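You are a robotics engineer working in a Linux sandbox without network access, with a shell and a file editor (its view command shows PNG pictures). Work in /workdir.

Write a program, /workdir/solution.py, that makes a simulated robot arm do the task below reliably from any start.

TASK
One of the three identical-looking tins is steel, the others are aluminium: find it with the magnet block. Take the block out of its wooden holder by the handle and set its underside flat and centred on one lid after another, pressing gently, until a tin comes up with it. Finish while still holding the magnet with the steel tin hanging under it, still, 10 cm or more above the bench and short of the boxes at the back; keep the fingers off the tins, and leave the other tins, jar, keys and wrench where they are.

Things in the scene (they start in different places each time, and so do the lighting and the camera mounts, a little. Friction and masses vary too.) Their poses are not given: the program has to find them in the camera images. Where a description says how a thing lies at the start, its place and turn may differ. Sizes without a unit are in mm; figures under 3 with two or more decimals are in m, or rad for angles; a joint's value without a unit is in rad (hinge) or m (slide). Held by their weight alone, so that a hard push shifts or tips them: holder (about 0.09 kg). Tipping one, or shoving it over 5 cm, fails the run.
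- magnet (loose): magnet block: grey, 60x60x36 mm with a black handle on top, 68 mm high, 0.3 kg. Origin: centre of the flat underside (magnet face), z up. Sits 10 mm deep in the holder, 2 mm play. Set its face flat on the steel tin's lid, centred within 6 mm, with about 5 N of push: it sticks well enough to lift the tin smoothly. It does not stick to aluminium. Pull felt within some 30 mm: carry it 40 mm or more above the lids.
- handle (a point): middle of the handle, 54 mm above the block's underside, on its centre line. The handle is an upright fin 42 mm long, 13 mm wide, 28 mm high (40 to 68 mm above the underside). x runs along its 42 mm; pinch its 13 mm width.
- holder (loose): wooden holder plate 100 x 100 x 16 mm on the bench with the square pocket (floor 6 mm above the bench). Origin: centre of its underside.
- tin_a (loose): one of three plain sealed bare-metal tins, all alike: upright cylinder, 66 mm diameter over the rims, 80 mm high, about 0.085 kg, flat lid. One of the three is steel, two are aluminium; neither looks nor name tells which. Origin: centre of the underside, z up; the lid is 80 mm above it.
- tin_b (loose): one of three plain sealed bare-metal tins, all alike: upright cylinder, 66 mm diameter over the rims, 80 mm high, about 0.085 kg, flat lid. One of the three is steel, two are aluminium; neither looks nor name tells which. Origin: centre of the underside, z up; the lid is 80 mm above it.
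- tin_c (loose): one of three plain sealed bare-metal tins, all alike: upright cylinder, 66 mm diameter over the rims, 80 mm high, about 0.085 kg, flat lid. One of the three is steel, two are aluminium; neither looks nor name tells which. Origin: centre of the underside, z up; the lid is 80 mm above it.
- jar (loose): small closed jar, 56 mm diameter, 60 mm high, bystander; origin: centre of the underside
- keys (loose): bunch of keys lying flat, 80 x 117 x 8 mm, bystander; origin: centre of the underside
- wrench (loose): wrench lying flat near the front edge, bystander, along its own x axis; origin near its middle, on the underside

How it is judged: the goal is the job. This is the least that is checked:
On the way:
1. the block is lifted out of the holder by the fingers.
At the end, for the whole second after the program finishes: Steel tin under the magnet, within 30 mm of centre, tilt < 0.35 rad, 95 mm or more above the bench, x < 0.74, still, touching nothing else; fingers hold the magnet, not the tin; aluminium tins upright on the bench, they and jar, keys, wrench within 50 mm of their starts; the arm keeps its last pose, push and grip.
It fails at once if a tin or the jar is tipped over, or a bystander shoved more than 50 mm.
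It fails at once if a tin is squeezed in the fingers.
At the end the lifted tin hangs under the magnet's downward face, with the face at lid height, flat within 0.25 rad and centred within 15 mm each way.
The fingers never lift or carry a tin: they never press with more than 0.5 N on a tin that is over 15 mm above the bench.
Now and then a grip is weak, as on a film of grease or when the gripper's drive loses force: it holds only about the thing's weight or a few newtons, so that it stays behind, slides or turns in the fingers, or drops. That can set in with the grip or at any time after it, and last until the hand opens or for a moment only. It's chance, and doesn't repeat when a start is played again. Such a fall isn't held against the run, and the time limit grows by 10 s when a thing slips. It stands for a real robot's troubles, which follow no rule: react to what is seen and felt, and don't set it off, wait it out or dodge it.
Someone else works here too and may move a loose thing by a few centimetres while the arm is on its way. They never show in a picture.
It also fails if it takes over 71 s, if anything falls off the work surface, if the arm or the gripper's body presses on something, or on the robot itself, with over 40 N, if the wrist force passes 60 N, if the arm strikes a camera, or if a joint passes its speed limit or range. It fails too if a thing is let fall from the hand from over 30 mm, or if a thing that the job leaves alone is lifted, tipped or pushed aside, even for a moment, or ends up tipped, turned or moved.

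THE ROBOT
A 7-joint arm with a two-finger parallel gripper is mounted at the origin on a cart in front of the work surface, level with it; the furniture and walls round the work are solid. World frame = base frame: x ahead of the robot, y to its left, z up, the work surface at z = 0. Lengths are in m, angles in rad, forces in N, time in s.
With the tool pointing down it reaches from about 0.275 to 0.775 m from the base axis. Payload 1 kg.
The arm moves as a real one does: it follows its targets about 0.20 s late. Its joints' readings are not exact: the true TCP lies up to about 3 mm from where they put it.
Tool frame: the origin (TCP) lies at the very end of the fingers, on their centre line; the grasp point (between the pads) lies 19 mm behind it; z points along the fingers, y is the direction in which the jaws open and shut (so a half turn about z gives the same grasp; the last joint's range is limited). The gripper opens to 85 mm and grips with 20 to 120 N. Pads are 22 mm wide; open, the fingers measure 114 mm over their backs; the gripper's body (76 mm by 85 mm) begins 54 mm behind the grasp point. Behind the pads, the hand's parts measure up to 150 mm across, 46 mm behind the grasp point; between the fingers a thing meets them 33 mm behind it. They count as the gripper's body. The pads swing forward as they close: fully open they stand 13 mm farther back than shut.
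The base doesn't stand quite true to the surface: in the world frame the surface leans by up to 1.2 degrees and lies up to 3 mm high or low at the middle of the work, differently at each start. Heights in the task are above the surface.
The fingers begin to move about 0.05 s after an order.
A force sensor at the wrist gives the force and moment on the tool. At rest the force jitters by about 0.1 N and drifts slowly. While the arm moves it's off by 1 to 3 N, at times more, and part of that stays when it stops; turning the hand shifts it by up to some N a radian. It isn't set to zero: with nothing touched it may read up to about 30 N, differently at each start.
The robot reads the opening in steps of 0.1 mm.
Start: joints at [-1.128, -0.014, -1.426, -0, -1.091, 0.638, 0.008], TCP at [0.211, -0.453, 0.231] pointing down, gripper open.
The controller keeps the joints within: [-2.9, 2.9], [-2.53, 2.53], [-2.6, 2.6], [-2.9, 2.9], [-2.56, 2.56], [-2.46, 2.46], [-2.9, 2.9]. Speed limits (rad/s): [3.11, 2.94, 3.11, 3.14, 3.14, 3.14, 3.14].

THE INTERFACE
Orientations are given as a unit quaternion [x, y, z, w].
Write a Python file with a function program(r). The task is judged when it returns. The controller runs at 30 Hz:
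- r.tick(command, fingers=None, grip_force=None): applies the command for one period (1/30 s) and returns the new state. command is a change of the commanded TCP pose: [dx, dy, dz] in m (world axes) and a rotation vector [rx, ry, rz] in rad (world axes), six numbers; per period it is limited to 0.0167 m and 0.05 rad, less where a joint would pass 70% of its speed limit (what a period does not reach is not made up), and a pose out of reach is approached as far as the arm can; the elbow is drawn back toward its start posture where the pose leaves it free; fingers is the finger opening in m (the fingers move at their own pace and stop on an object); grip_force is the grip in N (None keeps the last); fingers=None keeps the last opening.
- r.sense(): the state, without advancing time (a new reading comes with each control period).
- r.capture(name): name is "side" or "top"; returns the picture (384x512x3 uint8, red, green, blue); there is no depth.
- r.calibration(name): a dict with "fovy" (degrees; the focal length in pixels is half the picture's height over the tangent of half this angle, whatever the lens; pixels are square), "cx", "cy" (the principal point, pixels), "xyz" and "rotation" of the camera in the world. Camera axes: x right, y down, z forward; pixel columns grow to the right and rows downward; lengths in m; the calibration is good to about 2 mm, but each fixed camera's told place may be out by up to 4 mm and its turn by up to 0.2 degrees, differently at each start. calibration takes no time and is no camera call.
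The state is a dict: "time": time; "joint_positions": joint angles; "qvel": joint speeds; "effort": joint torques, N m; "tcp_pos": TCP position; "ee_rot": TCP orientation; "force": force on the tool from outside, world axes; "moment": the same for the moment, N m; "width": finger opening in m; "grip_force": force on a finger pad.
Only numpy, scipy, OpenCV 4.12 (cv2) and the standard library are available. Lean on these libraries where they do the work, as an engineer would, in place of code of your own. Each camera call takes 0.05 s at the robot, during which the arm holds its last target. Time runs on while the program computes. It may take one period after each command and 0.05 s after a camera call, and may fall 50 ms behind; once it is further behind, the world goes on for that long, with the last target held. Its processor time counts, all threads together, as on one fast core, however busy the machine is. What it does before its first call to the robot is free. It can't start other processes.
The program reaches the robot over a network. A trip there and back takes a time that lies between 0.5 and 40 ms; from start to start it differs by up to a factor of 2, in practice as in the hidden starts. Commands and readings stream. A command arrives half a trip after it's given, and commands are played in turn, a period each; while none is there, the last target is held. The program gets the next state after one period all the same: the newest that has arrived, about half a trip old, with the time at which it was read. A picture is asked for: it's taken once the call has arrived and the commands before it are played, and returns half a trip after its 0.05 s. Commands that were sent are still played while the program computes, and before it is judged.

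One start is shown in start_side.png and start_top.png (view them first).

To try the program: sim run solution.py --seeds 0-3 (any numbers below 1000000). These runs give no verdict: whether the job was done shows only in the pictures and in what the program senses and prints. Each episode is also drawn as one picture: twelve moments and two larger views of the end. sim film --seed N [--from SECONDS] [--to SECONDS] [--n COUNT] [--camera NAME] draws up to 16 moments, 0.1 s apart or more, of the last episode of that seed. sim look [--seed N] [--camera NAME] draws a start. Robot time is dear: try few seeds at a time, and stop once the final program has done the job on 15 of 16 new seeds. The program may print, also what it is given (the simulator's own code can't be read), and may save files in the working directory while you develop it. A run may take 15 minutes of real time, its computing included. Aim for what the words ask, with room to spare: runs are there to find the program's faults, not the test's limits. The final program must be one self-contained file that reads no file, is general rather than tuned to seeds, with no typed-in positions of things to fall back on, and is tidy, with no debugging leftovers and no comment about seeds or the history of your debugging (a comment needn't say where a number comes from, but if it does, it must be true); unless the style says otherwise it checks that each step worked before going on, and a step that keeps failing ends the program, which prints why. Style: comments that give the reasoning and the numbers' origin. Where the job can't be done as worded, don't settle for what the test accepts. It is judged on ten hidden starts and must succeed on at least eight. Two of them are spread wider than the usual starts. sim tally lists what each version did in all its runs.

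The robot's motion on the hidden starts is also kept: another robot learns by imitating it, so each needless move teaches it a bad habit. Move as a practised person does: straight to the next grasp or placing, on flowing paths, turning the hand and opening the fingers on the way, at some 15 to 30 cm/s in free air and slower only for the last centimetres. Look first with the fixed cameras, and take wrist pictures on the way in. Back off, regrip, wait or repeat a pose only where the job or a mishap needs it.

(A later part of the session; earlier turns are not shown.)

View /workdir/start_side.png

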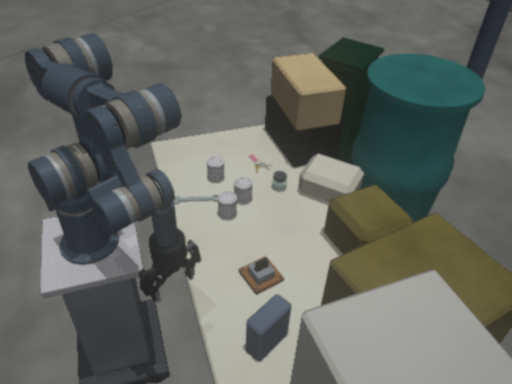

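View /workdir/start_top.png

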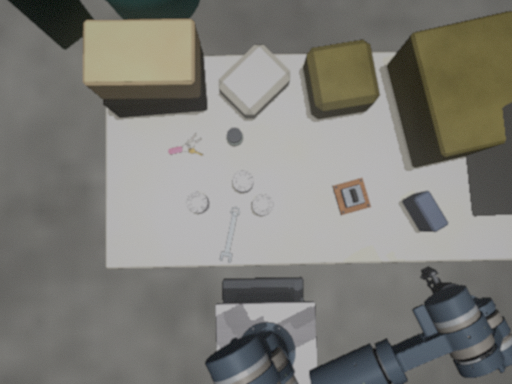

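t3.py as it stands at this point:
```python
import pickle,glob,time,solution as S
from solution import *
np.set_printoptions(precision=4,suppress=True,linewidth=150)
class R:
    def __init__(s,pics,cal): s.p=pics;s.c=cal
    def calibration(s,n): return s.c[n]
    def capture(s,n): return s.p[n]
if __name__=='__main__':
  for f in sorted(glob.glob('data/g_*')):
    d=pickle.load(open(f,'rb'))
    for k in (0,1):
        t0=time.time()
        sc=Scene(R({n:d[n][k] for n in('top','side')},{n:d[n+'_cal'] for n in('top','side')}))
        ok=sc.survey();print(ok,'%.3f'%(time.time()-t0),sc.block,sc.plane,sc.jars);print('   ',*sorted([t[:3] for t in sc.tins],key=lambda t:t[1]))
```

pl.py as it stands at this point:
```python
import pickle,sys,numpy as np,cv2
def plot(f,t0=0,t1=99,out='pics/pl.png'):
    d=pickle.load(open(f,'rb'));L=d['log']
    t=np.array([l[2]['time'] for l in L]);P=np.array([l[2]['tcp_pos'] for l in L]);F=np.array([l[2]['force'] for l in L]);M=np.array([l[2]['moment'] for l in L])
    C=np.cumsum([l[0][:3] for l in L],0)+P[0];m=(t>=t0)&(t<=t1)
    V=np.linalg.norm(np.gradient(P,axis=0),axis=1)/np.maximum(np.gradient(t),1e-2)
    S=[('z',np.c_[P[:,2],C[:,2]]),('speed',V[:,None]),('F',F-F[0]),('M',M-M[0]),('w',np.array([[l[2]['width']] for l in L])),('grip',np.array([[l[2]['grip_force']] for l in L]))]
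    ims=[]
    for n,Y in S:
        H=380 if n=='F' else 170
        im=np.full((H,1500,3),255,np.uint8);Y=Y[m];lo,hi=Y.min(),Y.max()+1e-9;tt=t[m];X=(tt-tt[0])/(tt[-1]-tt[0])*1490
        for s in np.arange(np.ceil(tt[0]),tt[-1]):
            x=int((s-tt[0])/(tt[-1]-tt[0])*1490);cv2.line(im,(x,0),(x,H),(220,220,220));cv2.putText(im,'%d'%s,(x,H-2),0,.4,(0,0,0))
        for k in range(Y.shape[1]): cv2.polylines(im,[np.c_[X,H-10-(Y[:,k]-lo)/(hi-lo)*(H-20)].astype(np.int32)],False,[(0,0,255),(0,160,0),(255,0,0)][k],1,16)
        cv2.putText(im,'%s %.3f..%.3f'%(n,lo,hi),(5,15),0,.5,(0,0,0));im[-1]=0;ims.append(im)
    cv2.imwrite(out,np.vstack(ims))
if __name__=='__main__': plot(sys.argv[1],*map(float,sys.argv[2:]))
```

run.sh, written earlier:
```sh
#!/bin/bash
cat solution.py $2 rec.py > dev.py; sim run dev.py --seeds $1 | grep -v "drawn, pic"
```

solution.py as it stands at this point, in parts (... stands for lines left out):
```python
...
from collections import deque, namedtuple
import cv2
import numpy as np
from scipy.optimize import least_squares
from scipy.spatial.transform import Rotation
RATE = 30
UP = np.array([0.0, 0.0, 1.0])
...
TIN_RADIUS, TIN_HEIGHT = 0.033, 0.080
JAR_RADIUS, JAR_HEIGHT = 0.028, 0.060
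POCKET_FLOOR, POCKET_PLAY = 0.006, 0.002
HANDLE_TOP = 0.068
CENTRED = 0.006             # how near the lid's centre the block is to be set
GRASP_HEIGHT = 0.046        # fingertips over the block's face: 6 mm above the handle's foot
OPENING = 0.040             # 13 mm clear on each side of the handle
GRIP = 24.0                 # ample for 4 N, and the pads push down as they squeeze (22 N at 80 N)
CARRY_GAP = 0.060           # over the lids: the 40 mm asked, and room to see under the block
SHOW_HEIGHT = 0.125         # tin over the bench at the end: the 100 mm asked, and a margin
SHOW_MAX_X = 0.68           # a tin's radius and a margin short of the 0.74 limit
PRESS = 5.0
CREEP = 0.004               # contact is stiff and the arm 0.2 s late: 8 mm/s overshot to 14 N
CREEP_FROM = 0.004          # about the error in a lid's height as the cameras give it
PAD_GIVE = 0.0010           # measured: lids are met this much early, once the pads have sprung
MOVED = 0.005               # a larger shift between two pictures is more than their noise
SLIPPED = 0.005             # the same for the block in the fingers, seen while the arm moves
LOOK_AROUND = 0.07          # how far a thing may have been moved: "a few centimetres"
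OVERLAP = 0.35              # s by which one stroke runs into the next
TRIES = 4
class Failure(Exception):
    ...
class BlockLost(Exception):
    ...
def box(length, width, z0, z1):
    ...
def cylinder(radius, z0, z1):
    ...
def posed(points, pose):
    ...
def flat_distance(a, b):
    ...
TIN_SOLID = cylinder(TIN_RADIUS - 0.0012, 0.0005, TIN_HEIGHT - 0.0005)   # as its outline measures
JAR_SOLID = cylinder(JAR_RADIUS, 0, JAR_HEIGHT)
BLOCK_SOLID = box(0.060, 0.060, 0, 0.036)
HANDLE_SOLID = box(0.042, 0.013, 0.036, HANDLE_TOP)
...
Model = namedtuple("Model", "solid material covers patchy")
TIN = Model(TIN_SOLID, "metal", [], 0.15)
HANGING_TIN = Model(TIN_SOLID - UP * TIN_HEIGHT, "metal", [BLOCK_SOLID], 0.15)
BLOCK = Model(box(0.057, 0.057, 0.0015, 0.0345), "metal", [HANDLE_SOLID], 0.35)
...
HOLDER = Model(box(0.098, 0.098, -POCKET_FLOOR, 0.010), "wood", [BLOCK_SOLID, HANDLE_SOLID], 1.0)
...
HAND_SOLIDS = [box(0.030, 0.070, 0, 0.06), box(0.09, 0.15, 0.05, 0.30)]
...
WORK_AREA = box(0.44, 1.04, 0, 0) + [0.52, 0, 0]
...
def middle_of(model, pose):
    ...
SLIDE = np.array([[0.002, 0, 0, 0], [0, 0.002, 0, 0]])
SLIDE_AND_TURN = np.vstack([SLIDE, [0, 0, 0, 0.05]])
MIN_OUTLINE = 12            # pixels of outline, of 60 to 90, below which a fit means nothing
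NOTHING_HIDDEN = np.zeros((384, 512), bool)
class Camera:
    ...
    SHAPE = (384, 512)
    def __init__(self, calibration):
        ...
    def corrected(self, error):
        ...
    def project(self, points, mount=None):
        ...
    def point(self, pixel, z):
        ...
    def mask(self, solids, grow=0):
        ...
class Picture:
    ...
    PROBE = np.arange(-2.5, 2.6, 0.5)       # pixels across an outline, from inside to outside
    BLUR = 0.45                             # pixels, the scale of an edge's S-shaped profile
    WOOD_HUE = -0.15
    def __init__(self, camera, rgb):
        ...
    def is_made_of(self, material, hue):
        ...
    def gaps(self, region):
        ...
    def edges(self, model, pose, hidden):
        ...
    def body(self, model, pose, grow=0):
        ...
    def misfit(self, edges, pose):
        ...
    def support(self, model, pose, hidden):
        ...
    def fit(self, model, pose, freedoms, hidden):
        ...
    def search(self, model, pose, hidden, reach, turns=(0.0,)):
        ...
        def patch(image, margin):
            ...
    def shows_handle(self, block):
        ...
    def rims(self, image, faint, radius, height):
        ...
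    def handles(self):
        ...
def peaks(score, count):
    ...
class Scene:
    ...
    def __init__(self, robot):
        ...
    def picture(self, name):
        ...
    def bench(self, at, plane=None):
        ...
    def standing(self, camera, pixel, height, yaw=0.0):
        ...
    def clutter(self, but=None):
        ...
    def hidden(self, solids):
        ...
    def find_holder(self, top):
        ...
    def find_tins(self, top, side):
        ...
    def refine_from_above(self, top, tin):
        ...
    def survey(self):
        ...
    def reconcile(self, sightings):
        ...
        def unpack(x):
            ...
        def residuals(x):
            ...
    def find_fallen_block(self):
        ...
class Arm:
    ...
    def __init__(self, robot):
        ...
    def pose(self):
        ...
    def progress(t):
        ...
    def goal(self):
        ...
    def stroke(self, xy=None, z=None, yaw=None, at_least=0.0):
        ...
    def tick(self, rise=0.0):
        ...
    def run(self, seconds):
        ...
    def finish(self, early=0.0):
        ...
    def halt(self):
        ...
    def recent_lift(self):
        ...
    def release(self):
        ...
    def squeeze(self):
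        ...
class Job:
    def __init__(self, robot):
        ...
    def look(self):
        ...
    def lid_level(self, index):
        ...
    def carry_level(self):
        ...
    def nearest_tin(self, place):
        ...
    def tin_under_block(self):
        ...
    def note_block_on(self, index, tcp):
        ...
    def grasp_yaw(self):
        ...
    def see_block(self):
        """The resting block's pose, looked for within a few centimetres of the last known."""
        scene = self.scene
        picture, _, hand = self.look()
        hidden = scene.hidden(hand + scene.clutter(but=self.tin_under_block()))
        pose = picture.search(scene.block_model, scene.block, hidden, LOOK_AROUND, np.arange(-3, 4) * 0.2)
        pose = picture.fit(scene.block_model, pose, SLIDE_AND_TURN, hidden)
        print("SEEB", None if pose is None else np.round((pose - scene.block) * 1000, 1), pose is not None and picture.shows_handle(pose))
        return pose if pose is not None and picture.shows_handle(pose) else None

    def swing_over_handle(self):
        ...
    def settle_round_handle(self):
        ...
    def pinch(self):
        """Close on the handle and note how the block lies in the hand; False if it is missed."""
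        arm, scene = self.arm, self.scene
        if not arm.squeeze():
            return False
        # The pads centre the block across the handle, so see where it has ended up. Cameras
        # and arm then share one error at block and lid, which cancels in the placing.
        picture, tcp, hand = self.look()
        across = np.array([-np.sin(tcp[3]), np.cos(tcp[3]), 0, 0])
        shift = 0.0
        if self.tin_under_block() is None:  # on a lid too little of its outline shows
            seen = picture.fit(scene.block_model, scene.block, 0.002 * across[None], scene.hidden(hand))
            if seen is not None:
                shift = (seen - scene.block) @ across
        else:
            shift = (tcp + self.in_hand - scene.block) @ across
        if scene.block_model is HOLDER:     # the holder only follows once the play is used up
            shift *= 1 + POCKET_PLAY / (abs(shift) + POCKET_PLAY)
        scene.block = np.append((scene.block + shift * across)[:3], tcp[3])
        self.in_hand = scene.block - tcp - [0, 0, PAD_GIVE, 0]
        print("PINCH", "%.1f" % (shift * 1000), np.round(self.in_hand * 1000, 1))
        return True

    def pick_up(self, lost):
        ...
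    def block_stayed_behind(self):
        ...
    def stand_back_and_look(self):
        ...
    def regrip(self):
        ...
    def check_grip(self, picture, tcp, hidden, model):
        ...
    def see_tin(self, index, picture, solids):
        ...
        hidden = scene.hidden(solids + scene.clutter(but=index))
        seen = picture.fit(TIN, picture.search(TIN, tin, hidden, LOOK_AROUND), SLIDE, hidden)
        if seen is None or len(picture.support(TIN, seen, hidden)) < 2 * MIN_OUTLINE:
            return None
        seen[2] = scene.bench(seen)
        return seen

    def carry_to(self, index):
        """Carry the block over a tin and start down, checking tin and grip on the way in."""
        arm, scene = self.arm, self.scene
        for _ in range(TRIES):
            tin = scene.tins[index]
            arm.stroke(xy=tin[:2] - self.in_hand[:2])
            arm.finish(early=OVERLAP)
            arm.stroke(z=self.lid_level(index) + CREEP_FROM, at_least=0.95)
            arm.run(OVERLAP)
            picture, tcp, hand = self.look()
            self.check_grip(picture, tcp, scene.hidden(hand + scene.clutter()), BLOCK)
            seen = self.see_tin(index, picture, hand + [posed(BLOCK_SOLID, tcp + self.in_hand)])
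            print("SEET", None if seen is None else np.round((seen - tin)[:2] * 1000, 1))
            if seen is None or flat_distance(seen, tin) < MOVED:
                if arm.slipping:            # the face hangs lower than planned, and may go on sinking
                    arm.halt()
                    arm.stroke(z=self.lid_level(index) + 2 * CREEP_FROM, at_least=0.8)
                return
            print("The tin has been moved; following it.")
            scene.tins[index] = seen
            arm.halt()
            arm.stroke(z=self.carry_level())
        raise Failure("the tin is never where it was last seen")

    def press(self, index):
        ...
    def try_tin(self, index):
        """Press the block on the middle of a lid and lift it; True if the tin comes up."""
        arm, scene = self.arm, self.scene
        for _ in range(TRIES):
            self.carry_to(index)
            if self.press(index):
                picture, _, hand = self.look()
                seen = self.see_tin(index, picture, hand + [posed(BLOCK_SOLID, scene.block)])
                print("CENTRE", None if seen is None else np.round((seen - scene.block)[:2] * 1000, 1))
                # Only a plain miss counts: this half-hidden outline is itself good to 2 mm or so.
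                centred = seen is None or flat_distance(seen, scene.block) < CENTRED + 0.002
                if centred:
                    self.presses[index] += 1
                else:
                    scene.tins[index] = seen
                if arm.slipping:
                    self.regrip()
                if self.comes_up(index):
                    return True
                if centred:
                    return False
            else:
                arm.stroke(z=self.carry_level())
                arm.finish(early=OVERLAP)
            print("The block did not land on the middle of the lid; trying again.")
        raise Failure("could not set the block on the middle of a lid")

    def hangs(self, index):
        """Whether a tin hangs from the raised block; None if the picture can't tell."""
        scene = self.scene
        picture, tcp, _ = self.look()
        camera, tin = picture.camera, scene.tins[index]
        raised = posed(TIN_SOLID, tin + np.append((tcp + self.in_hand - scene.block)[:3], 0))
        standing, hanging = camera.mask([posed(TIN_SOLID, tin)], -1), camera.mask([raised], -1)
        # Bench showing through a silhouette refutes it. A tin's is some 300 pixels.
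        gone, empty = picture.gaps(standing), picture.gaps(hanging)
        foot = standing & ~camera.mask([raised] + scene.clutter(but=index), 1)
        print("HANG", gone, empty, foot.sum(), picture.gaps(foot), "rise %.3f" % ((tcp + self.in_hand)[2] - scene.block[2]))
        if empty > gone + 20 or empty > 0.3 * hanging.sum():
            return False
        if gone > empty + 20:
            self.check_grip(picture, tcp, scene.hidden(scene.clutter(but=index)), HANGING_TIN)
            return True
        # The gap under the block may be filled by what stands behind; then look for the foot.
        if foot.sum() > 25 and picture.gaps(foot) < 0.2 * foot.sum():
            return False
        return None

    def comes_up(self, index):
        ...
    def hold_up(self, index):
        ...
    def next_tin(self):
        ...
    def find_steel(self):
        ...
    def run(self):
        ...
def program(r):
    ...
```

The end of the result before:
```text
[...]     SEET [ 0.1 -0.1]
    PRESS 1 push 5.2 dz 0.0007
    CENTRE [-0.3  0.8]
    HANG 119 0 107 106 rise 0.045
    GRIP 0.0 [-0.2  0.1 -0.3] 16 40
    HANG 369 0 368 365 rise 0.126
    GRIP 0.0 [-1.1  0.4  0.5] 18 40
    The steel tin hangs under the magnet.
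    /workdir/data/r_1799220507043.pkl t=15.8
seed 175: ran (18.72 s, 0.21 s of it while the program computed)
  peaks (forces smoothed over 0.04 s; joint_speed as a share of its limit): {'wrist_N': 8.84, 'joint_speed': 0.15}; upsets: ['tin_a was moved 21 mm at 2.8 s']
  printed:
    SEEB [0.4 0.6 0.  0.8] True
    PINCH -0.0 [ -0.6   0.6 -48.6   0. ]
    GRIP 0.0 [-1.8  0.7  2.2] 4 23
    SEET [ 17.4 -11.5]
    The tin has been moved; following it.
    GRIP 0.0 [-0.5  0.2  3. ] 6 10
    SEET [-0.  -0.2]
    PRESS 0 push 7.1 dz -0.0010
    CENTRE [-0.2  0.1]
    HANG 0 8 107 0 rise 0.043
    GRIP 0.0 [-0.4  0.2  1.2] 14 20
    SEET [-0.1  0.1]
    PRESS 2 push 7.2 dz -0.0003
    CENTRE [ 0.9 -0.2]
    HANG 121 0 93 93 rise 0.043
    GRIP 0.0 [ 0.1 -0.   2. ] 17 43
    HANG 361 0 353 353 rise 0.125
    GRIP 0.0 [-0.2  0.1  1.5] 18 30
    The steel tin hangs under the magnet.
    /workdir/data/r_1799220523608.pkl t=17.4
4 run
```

```bash
cd /workdir; python3 - <<'E'
s=open('solution.py').read()
def rep(a,b,n=1):
    global s
    assert s.count(a)>=1,a
    s=s.replace(a,b)
rep('''        print("SEEB", None if pose is None else np.round((pose - scene.block) * 1000, 1), pose is not None and picture.shows_handle(pose))
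        return pose if pose is not None and picture.shows_handle(pose) else None
''','''        print("SEEB", None if pose is None else np.round((pose - scene.block) * 1000, 1))
        if pose is None or np.median(picture.hue[picture.body(BLOCK, pose)]) < Picture.WOOD_HUE:
            return None                     # not there, or only an empty holder
        return pose
''')
rep('''    def carry_to(self''','''    def keep_track(self, picture, solids, but=None):
        """Note any tin that has plainly left its place, so as to head straight for the new one."""
        scene = self.scene
        for index, tin in enumerate(scene.tins):
            place = picture.body(TIN, tin, -1)
            if index != but and picture.gaps(place) > TIN.patchy * place.sum():
                seen = self.see_tin(index, picture, solids)
                print("TRACK", index, None if seen is None else np.round((seen - tin)[:2] * 1000, 1))
                if seen is not None:
                    scene.tins[index] = seen

    def carry_to(self''')
rep('''        print("PINCH"''','''        self.keep_track(picture, hand, but=self.tin_under_block())
        print("PINCH"''')
rep('''                if arm.slipping:
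                    self.regrip()
''','''                self.keep_track(picture, hand, but=index)
                if arm.slipping:
                    self.regrip()
''')
rep('empty > 0.3 * hanging.sum()','empty > 0.45 * hanging.sum()')
open('solution.py','w').write(s)
E
python3 - <<'E'
import sys;sys.path.insert(0,'/workdir')
from t3 import *
from scipy.optimize import minimize
d=pickle.load(open(sorted(glob.glob('/workdir/data/g_*'))[2],'rb'))
P={n:Picture(Camera(d[n+'_cal']),d[n][0]) for n in('top','side')}
def c(p):
    so=posed(box(p[3],p[4],0,p[5]),np.array([p[0],p[1],0,p[2]]));return -sum((P[n].camera.mask([so])*np.where(P[n].smooth_hue>.15,1,-1)).sum() for n in P)
r=min((minimize(c,[.42,-.5,a,.12,.06,.13],method='Nelder-Mead',options=dict(initial_simplex=np.array([.42,-.5,a,.12,.06,.13])+np.vstack([np.zeros(6),np.diag([.03,.03,.3,.03,.03,.03])]))) for a in(0,.5)),key=lambda r:r.fun);print(r.x,posed(box(r.x[3],r.x[4],0,0),np.r_[r.x[:2],0,r.x[2]])[::2])
E
python3 pl.py data/r_1799220522508.pkl; ./run.sh 20-27 | grep -v "GRIP\|SEEB \[\|PINCH"
```

View /workdir/pics/pl.png

```text
[ 0.4289 -0.505   0.524   0.1095  0.0448  0.1309] [[ 0.3927 -0.5517  0.    ]
 [ 0.3703 -0.513   0.    ]
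 [ 0.4875 -0.4969  0.    ]
 [ 0.4651 -0.4582  0.    ]]
seed 20: ran (2.3 s, 0.29 s of it while the program computed)
  peaks (forces smoothed over 0.04 s; joint_speed as a share of its limit): {'wrist_N': 0.02, 'joint_speed': 0.0}
  printed:
    Stopped: the cameras do not show three tins and the block in its holder.
    /workdir/data/r_1799220625602.pkl t=1.0
seed 21: ran (16.02 s, 0.2 s of it while the program computed)
  peaks (forces smoothed over 0.04 s; joint_speed as a share of its limit): {'wrist_N': 9.48, 'joint_speed': 0.19}
  printed:
    SEET [-0.5 -0.1]
    PRESS 0 push 4.4 dz -0.0000
    CENTRE [-0.6  0.7]
    HANG 0 6 107 0 rise 0.043
    SEET [-0.2  0.2]
    PRESS 1 push 4.3 dz 0.0014
    CENTRE [0.  1.1]
    HANG 123 0 104 104 rise 0.045
    HANG 360 0 331 331 rise 0.125
    The steel tin hangs under the magnet.
    /workdir/data/r_1799220657091.pkl t=14.7
seed 22: ran (20.99 s, 0.22 s of it while the program computed)
  peaks (forces smoothed over 0.04 s; joint_speed as a share of its limit): {'wrist_N': 7.7, 'joint_speed': 0.19}
  printed:
    SEET [-0.3 -1.1]
    PRESS 0 push 6.2 dz 0.0008
    CENTRE [-0.3 -0.1]
    TRACK 1 None
    HANG 0 23 104 0 rise 0.042
    SEET [-0.3  0.2]
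    PRESS 1 push 8.6 dz 0.0017
    CENTRE [-0.5  0.7]
    HANG 0 43 99 0 rise 0.046
    SEET [-0.5 -0.2]
    PRESS 2 push 7.6 dz -0.0006
    CENTRE [-0.5  0.5]
    HANG 121 0 89 89 rise 0.044
    HANG 298 0 319 298 rise 0.125
    The steel tin hangs under the magnet.
    /workdir/data/r_1799220687321.pkl t=19.7
seed 23: ran (17.8 s, 0.13 s of it while the program computed)
  peaks (forces smoothed over 0.04 s; joint_speed as a share of its limit): {'wrist_N': 6.07, 'joint_speed': 0.23}; upsets: ['tin_a was moved 27 mm at 3.4 s']
  printed:
    TRACK 0 [21.5 17.3]
    SEET [-0.1 -0.3]
    PRESS 0 push 9.0 dz -0.0006
    CENTRE [-0.3  0.2]
    HANG 0 0 103 0 rise 0.042
    SEET [-0.2 -0.1]
    PRESS 1 push 5.9 dz -0.0009
    CENTRE [-0.2  0. ]
    HANG 139 0 110 110 rise 0.045
    HANG 324 0 401 305 rise 0.126
    The steel tin hangs under the magnet.
    /workdir/data/r_1799220668154.pkl t=16.5
seed 24: ran (2.37 s, 0.49 s of it while the program computed)
  peaks (forces smoothed over 0.04 s; joint_speed as a share of its limit): {'wrist_N': 0.03, 'joint_speed': 0.0}
  printed:
    Stopped: the cameras do not show three tins and the block in its holder.
    /workdir/data/r_1799220653692.pkl t=1.1
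seed 25: ran (11.92 s, 0.21 s of it while the program computed)
  peaks (forces smoothed over 0.04 s; joint_speed as a share of its limit): {'wrist_N': 8.67, 'joint_speed': 0.17}
  printed:
    SEET [-0.1  0.3]
    PRESS 1 push 7.4 dz 0.0009
    CENTRE [-1.   1.2]
    HANG 138 0 94 94 rise 0.042
    HANG 409 0 401 387 rise 0.126
    The steel tin hangs under the magnet.
    /workdir/data/r_1799220703450.pkl t=10.6
seed 26: ran (21.56 s, 0.24 s of it while the program computed)
  peaks (forces smoothed over 0.04 s; joint_speed as a share of its limit): {'wrist_N': 6.36, 'joint_speed': 0.21}
  printed:
    SEET [0.2 0.1]
    PRESS 1 push 7.3 dz 0.0009
    CENTRE [-0.1  0.5]
    HANG 0 2 92 0 rise 0.041
    SEET [-0.2 -0.6]
    PRESS 2 push 4.8 dz 0.0004
    CENTRE None
    HANG 3 23 66 0 rise 0.043
    SEET [-0.2  0.1]
    PRESS 0 push 7.2 dz 0.0009
    CENTRE [-0.2  1.2]
    HANG 119 0 96 96 rise 0.044
    HANG 365 0 360 360 rise 0.125
    The steel tin hangs under the magnet.
    /workdir/data/r_1799220751710.pkl t=20.2
seed 27: ran (21.37 s, 0.31 s of it while the program computed)
  peaks (forces smoothed over 0.04 s; joint_speed as a share of its limit): {'wrist_N': 8.69, 'joint_speed': 0.21}; upsets: ['tin_a was moved 32 mm at 2.6 s']
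  printed:
    TRACK 0 [-27.   17.1]
    SEET [0.2 0.8]
    PRESS 0 push 6.8 dz -0.0007
    CENTRE [0.4 1.9]
    HANG 0 8 114 0 rise 0.044
    SEET [-0.1 -0.9]
    PRESS 1 push 9.3 dz 0.0016
    CENTRE [0.5 1.6]
    HANG 0 34 88 0 rise 0.042
    SEET [-0.  -0.1]
    PRESS 2 push 4.1 dz 0.0008
    CENTRE [2.3 1.6]
    HANG 112 0 87 87 rise 0.041
    HANG 347 0 347 347 rise 0.127
    The steel tin hangs under the magnet.
    /workdir/data/r_1799220748334.pkl t=20.1
8 run
```

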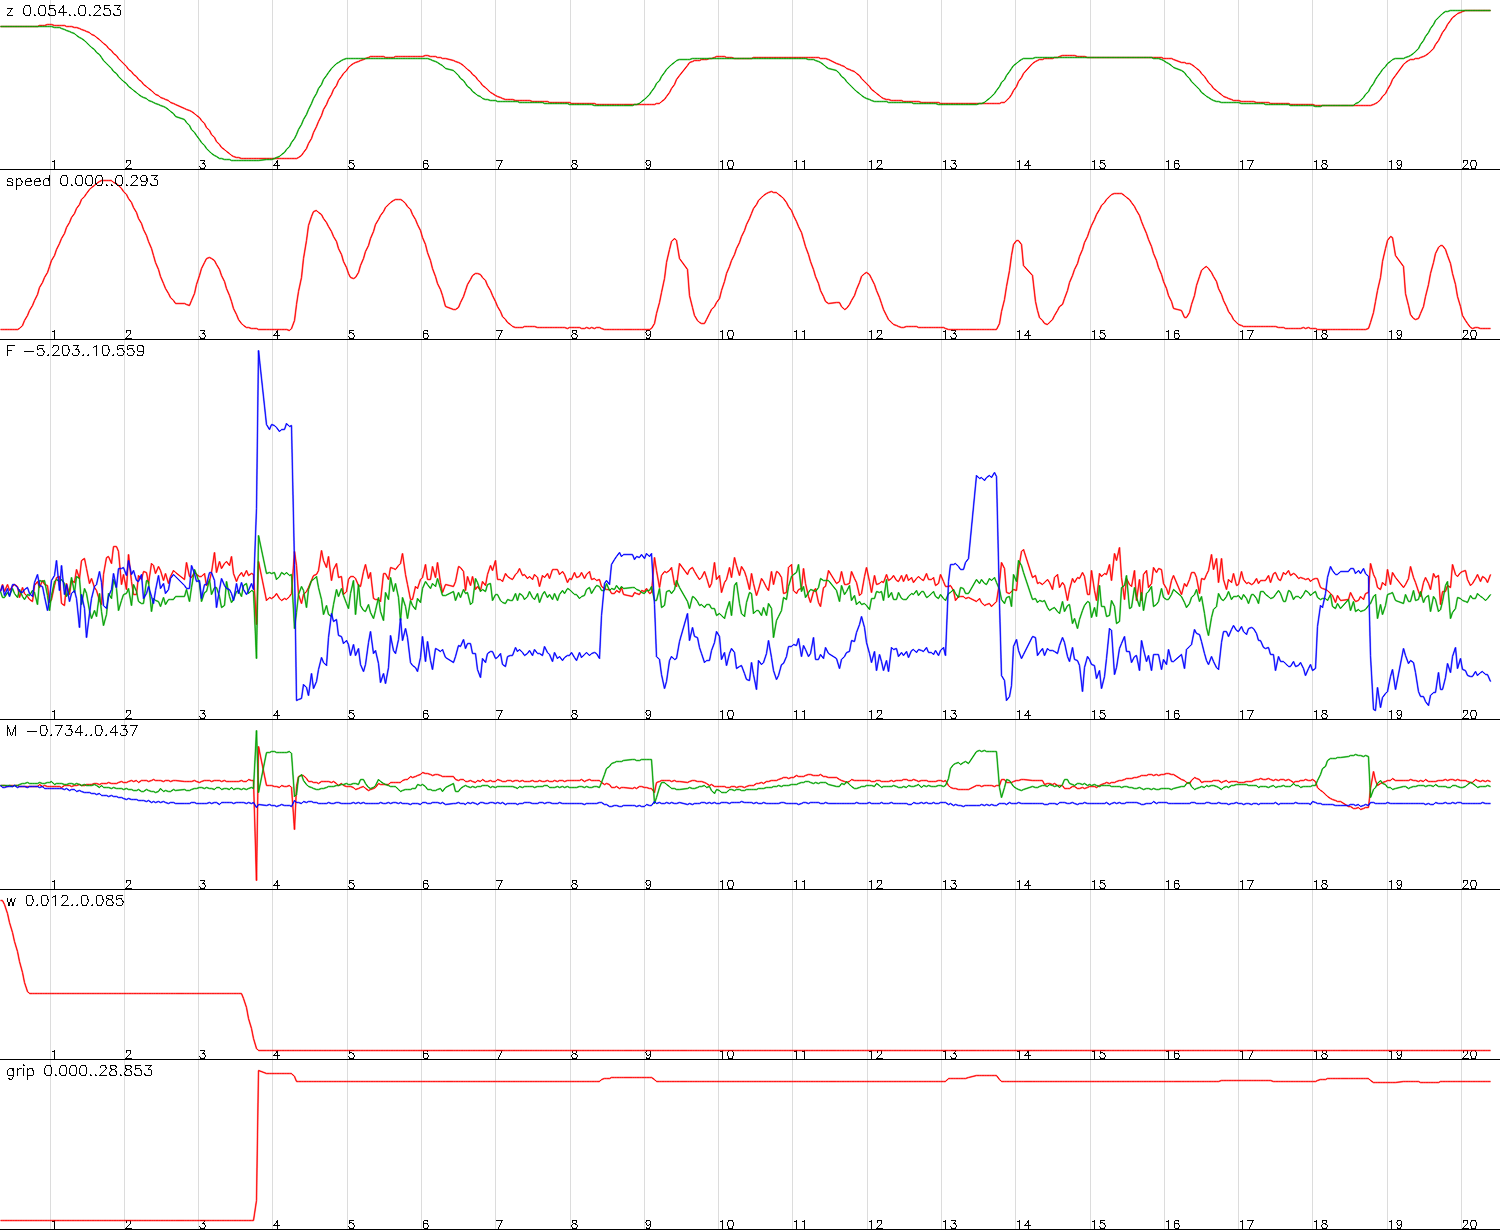

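```bash
cd /workdir; cat > t15.py <<'E'
from t3 import *
import sys
rows=[]
for f in sys.argv[1:]:
    d=pickle.load(open(f,'rb'))
    r=R({n:im for n,im,_,_ in d['pics'][:2]},d['cal']);sc=Scene(r);S.DBG.clear();print(sc.survey(),sc.block,sc.tins,sc.jar,S.DBG)
    top,side=sc.picture('top'),sc.picture('side')
    for pixel,yaw in top.handles():
        g=sc.standing(top.camera,pixel,.06,yaw);g[2]+=.006;s=top.search(HOLDER,g,NOTHING_HIDDEN,.01,(-.2,0,.2));p=top.fit(HOLDER,s,SLIDE_AND_TURN,NOTHING_HIDDEN)
        print(' ',g,s,p,p is not None and (len(top.support(HOLDER,p,NOTHING_HIDDEN)),top.shows_handle(p)))
    h=lambda p:np.dstack([np.clip(128+p.hue*1000,0,255).astype('u1')]*3)
    rows.append(np.hstack([r.p['top'][80:300,90:430,::-1],h(top)[80:300,90:430],r.p['side'][100:320,150:370,::-1],h(side)[100:320,150:370]]))
cv2.imwrite('pics/z.png',cv2.resize(np.vstack(rows),None,fx=1.8,fy=1.8,interpolation=cv2.INTER_CUBIC))
E
python3 t15.py data/r_1799220625602.pkl data/r_1799220653692.pkl
```

View /workdir/pics/z.png

```text
False None [] None []
  [ 0.5314 -0.1036  0.006   0.7854] [ 0.5445 -0.1007  0.006   0.7854] None False
  [0.4806 0.4128 0.006  1.8326] [0.4804 0.4001 0.006  2.0326] None False
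  [ 0.3562 -0.194   0.006   1.309 ] [ 0.3691 -0.1944  0.006   1.109 ] None False
  [ 0.471  -0.4845  0.006   2.618 ] [ 0.4774 -0.4947  0.006   2.418 ] None False
False [ 0.4302 -0.2037  0.006   0.009 ] [] [0.6222 0.019  0.     0.    ] [(0.31, None), (0.04, None), (0.01, None)]
  [ 0.4254 -0.4665  0.006   0.5236] [ 0.4255 -0.4759  0.006   0.5236] None False
  [ 0.3787 -0.4979  0.006   0.7854] [ 0.3881 -0.5075  0.006   0.9854] None False
  [ 0.4305 -0.2024  0.006   0.    ] [ 0.4305 -0.2024  0.006   0.    ] [ 0.4302 -0.2037  0.006   0.009 ] (120, np.True_)
  [0.5701 0.2406 0.006  2.3562] [0.5701 0.2406 0.006  2.5562] None False
```

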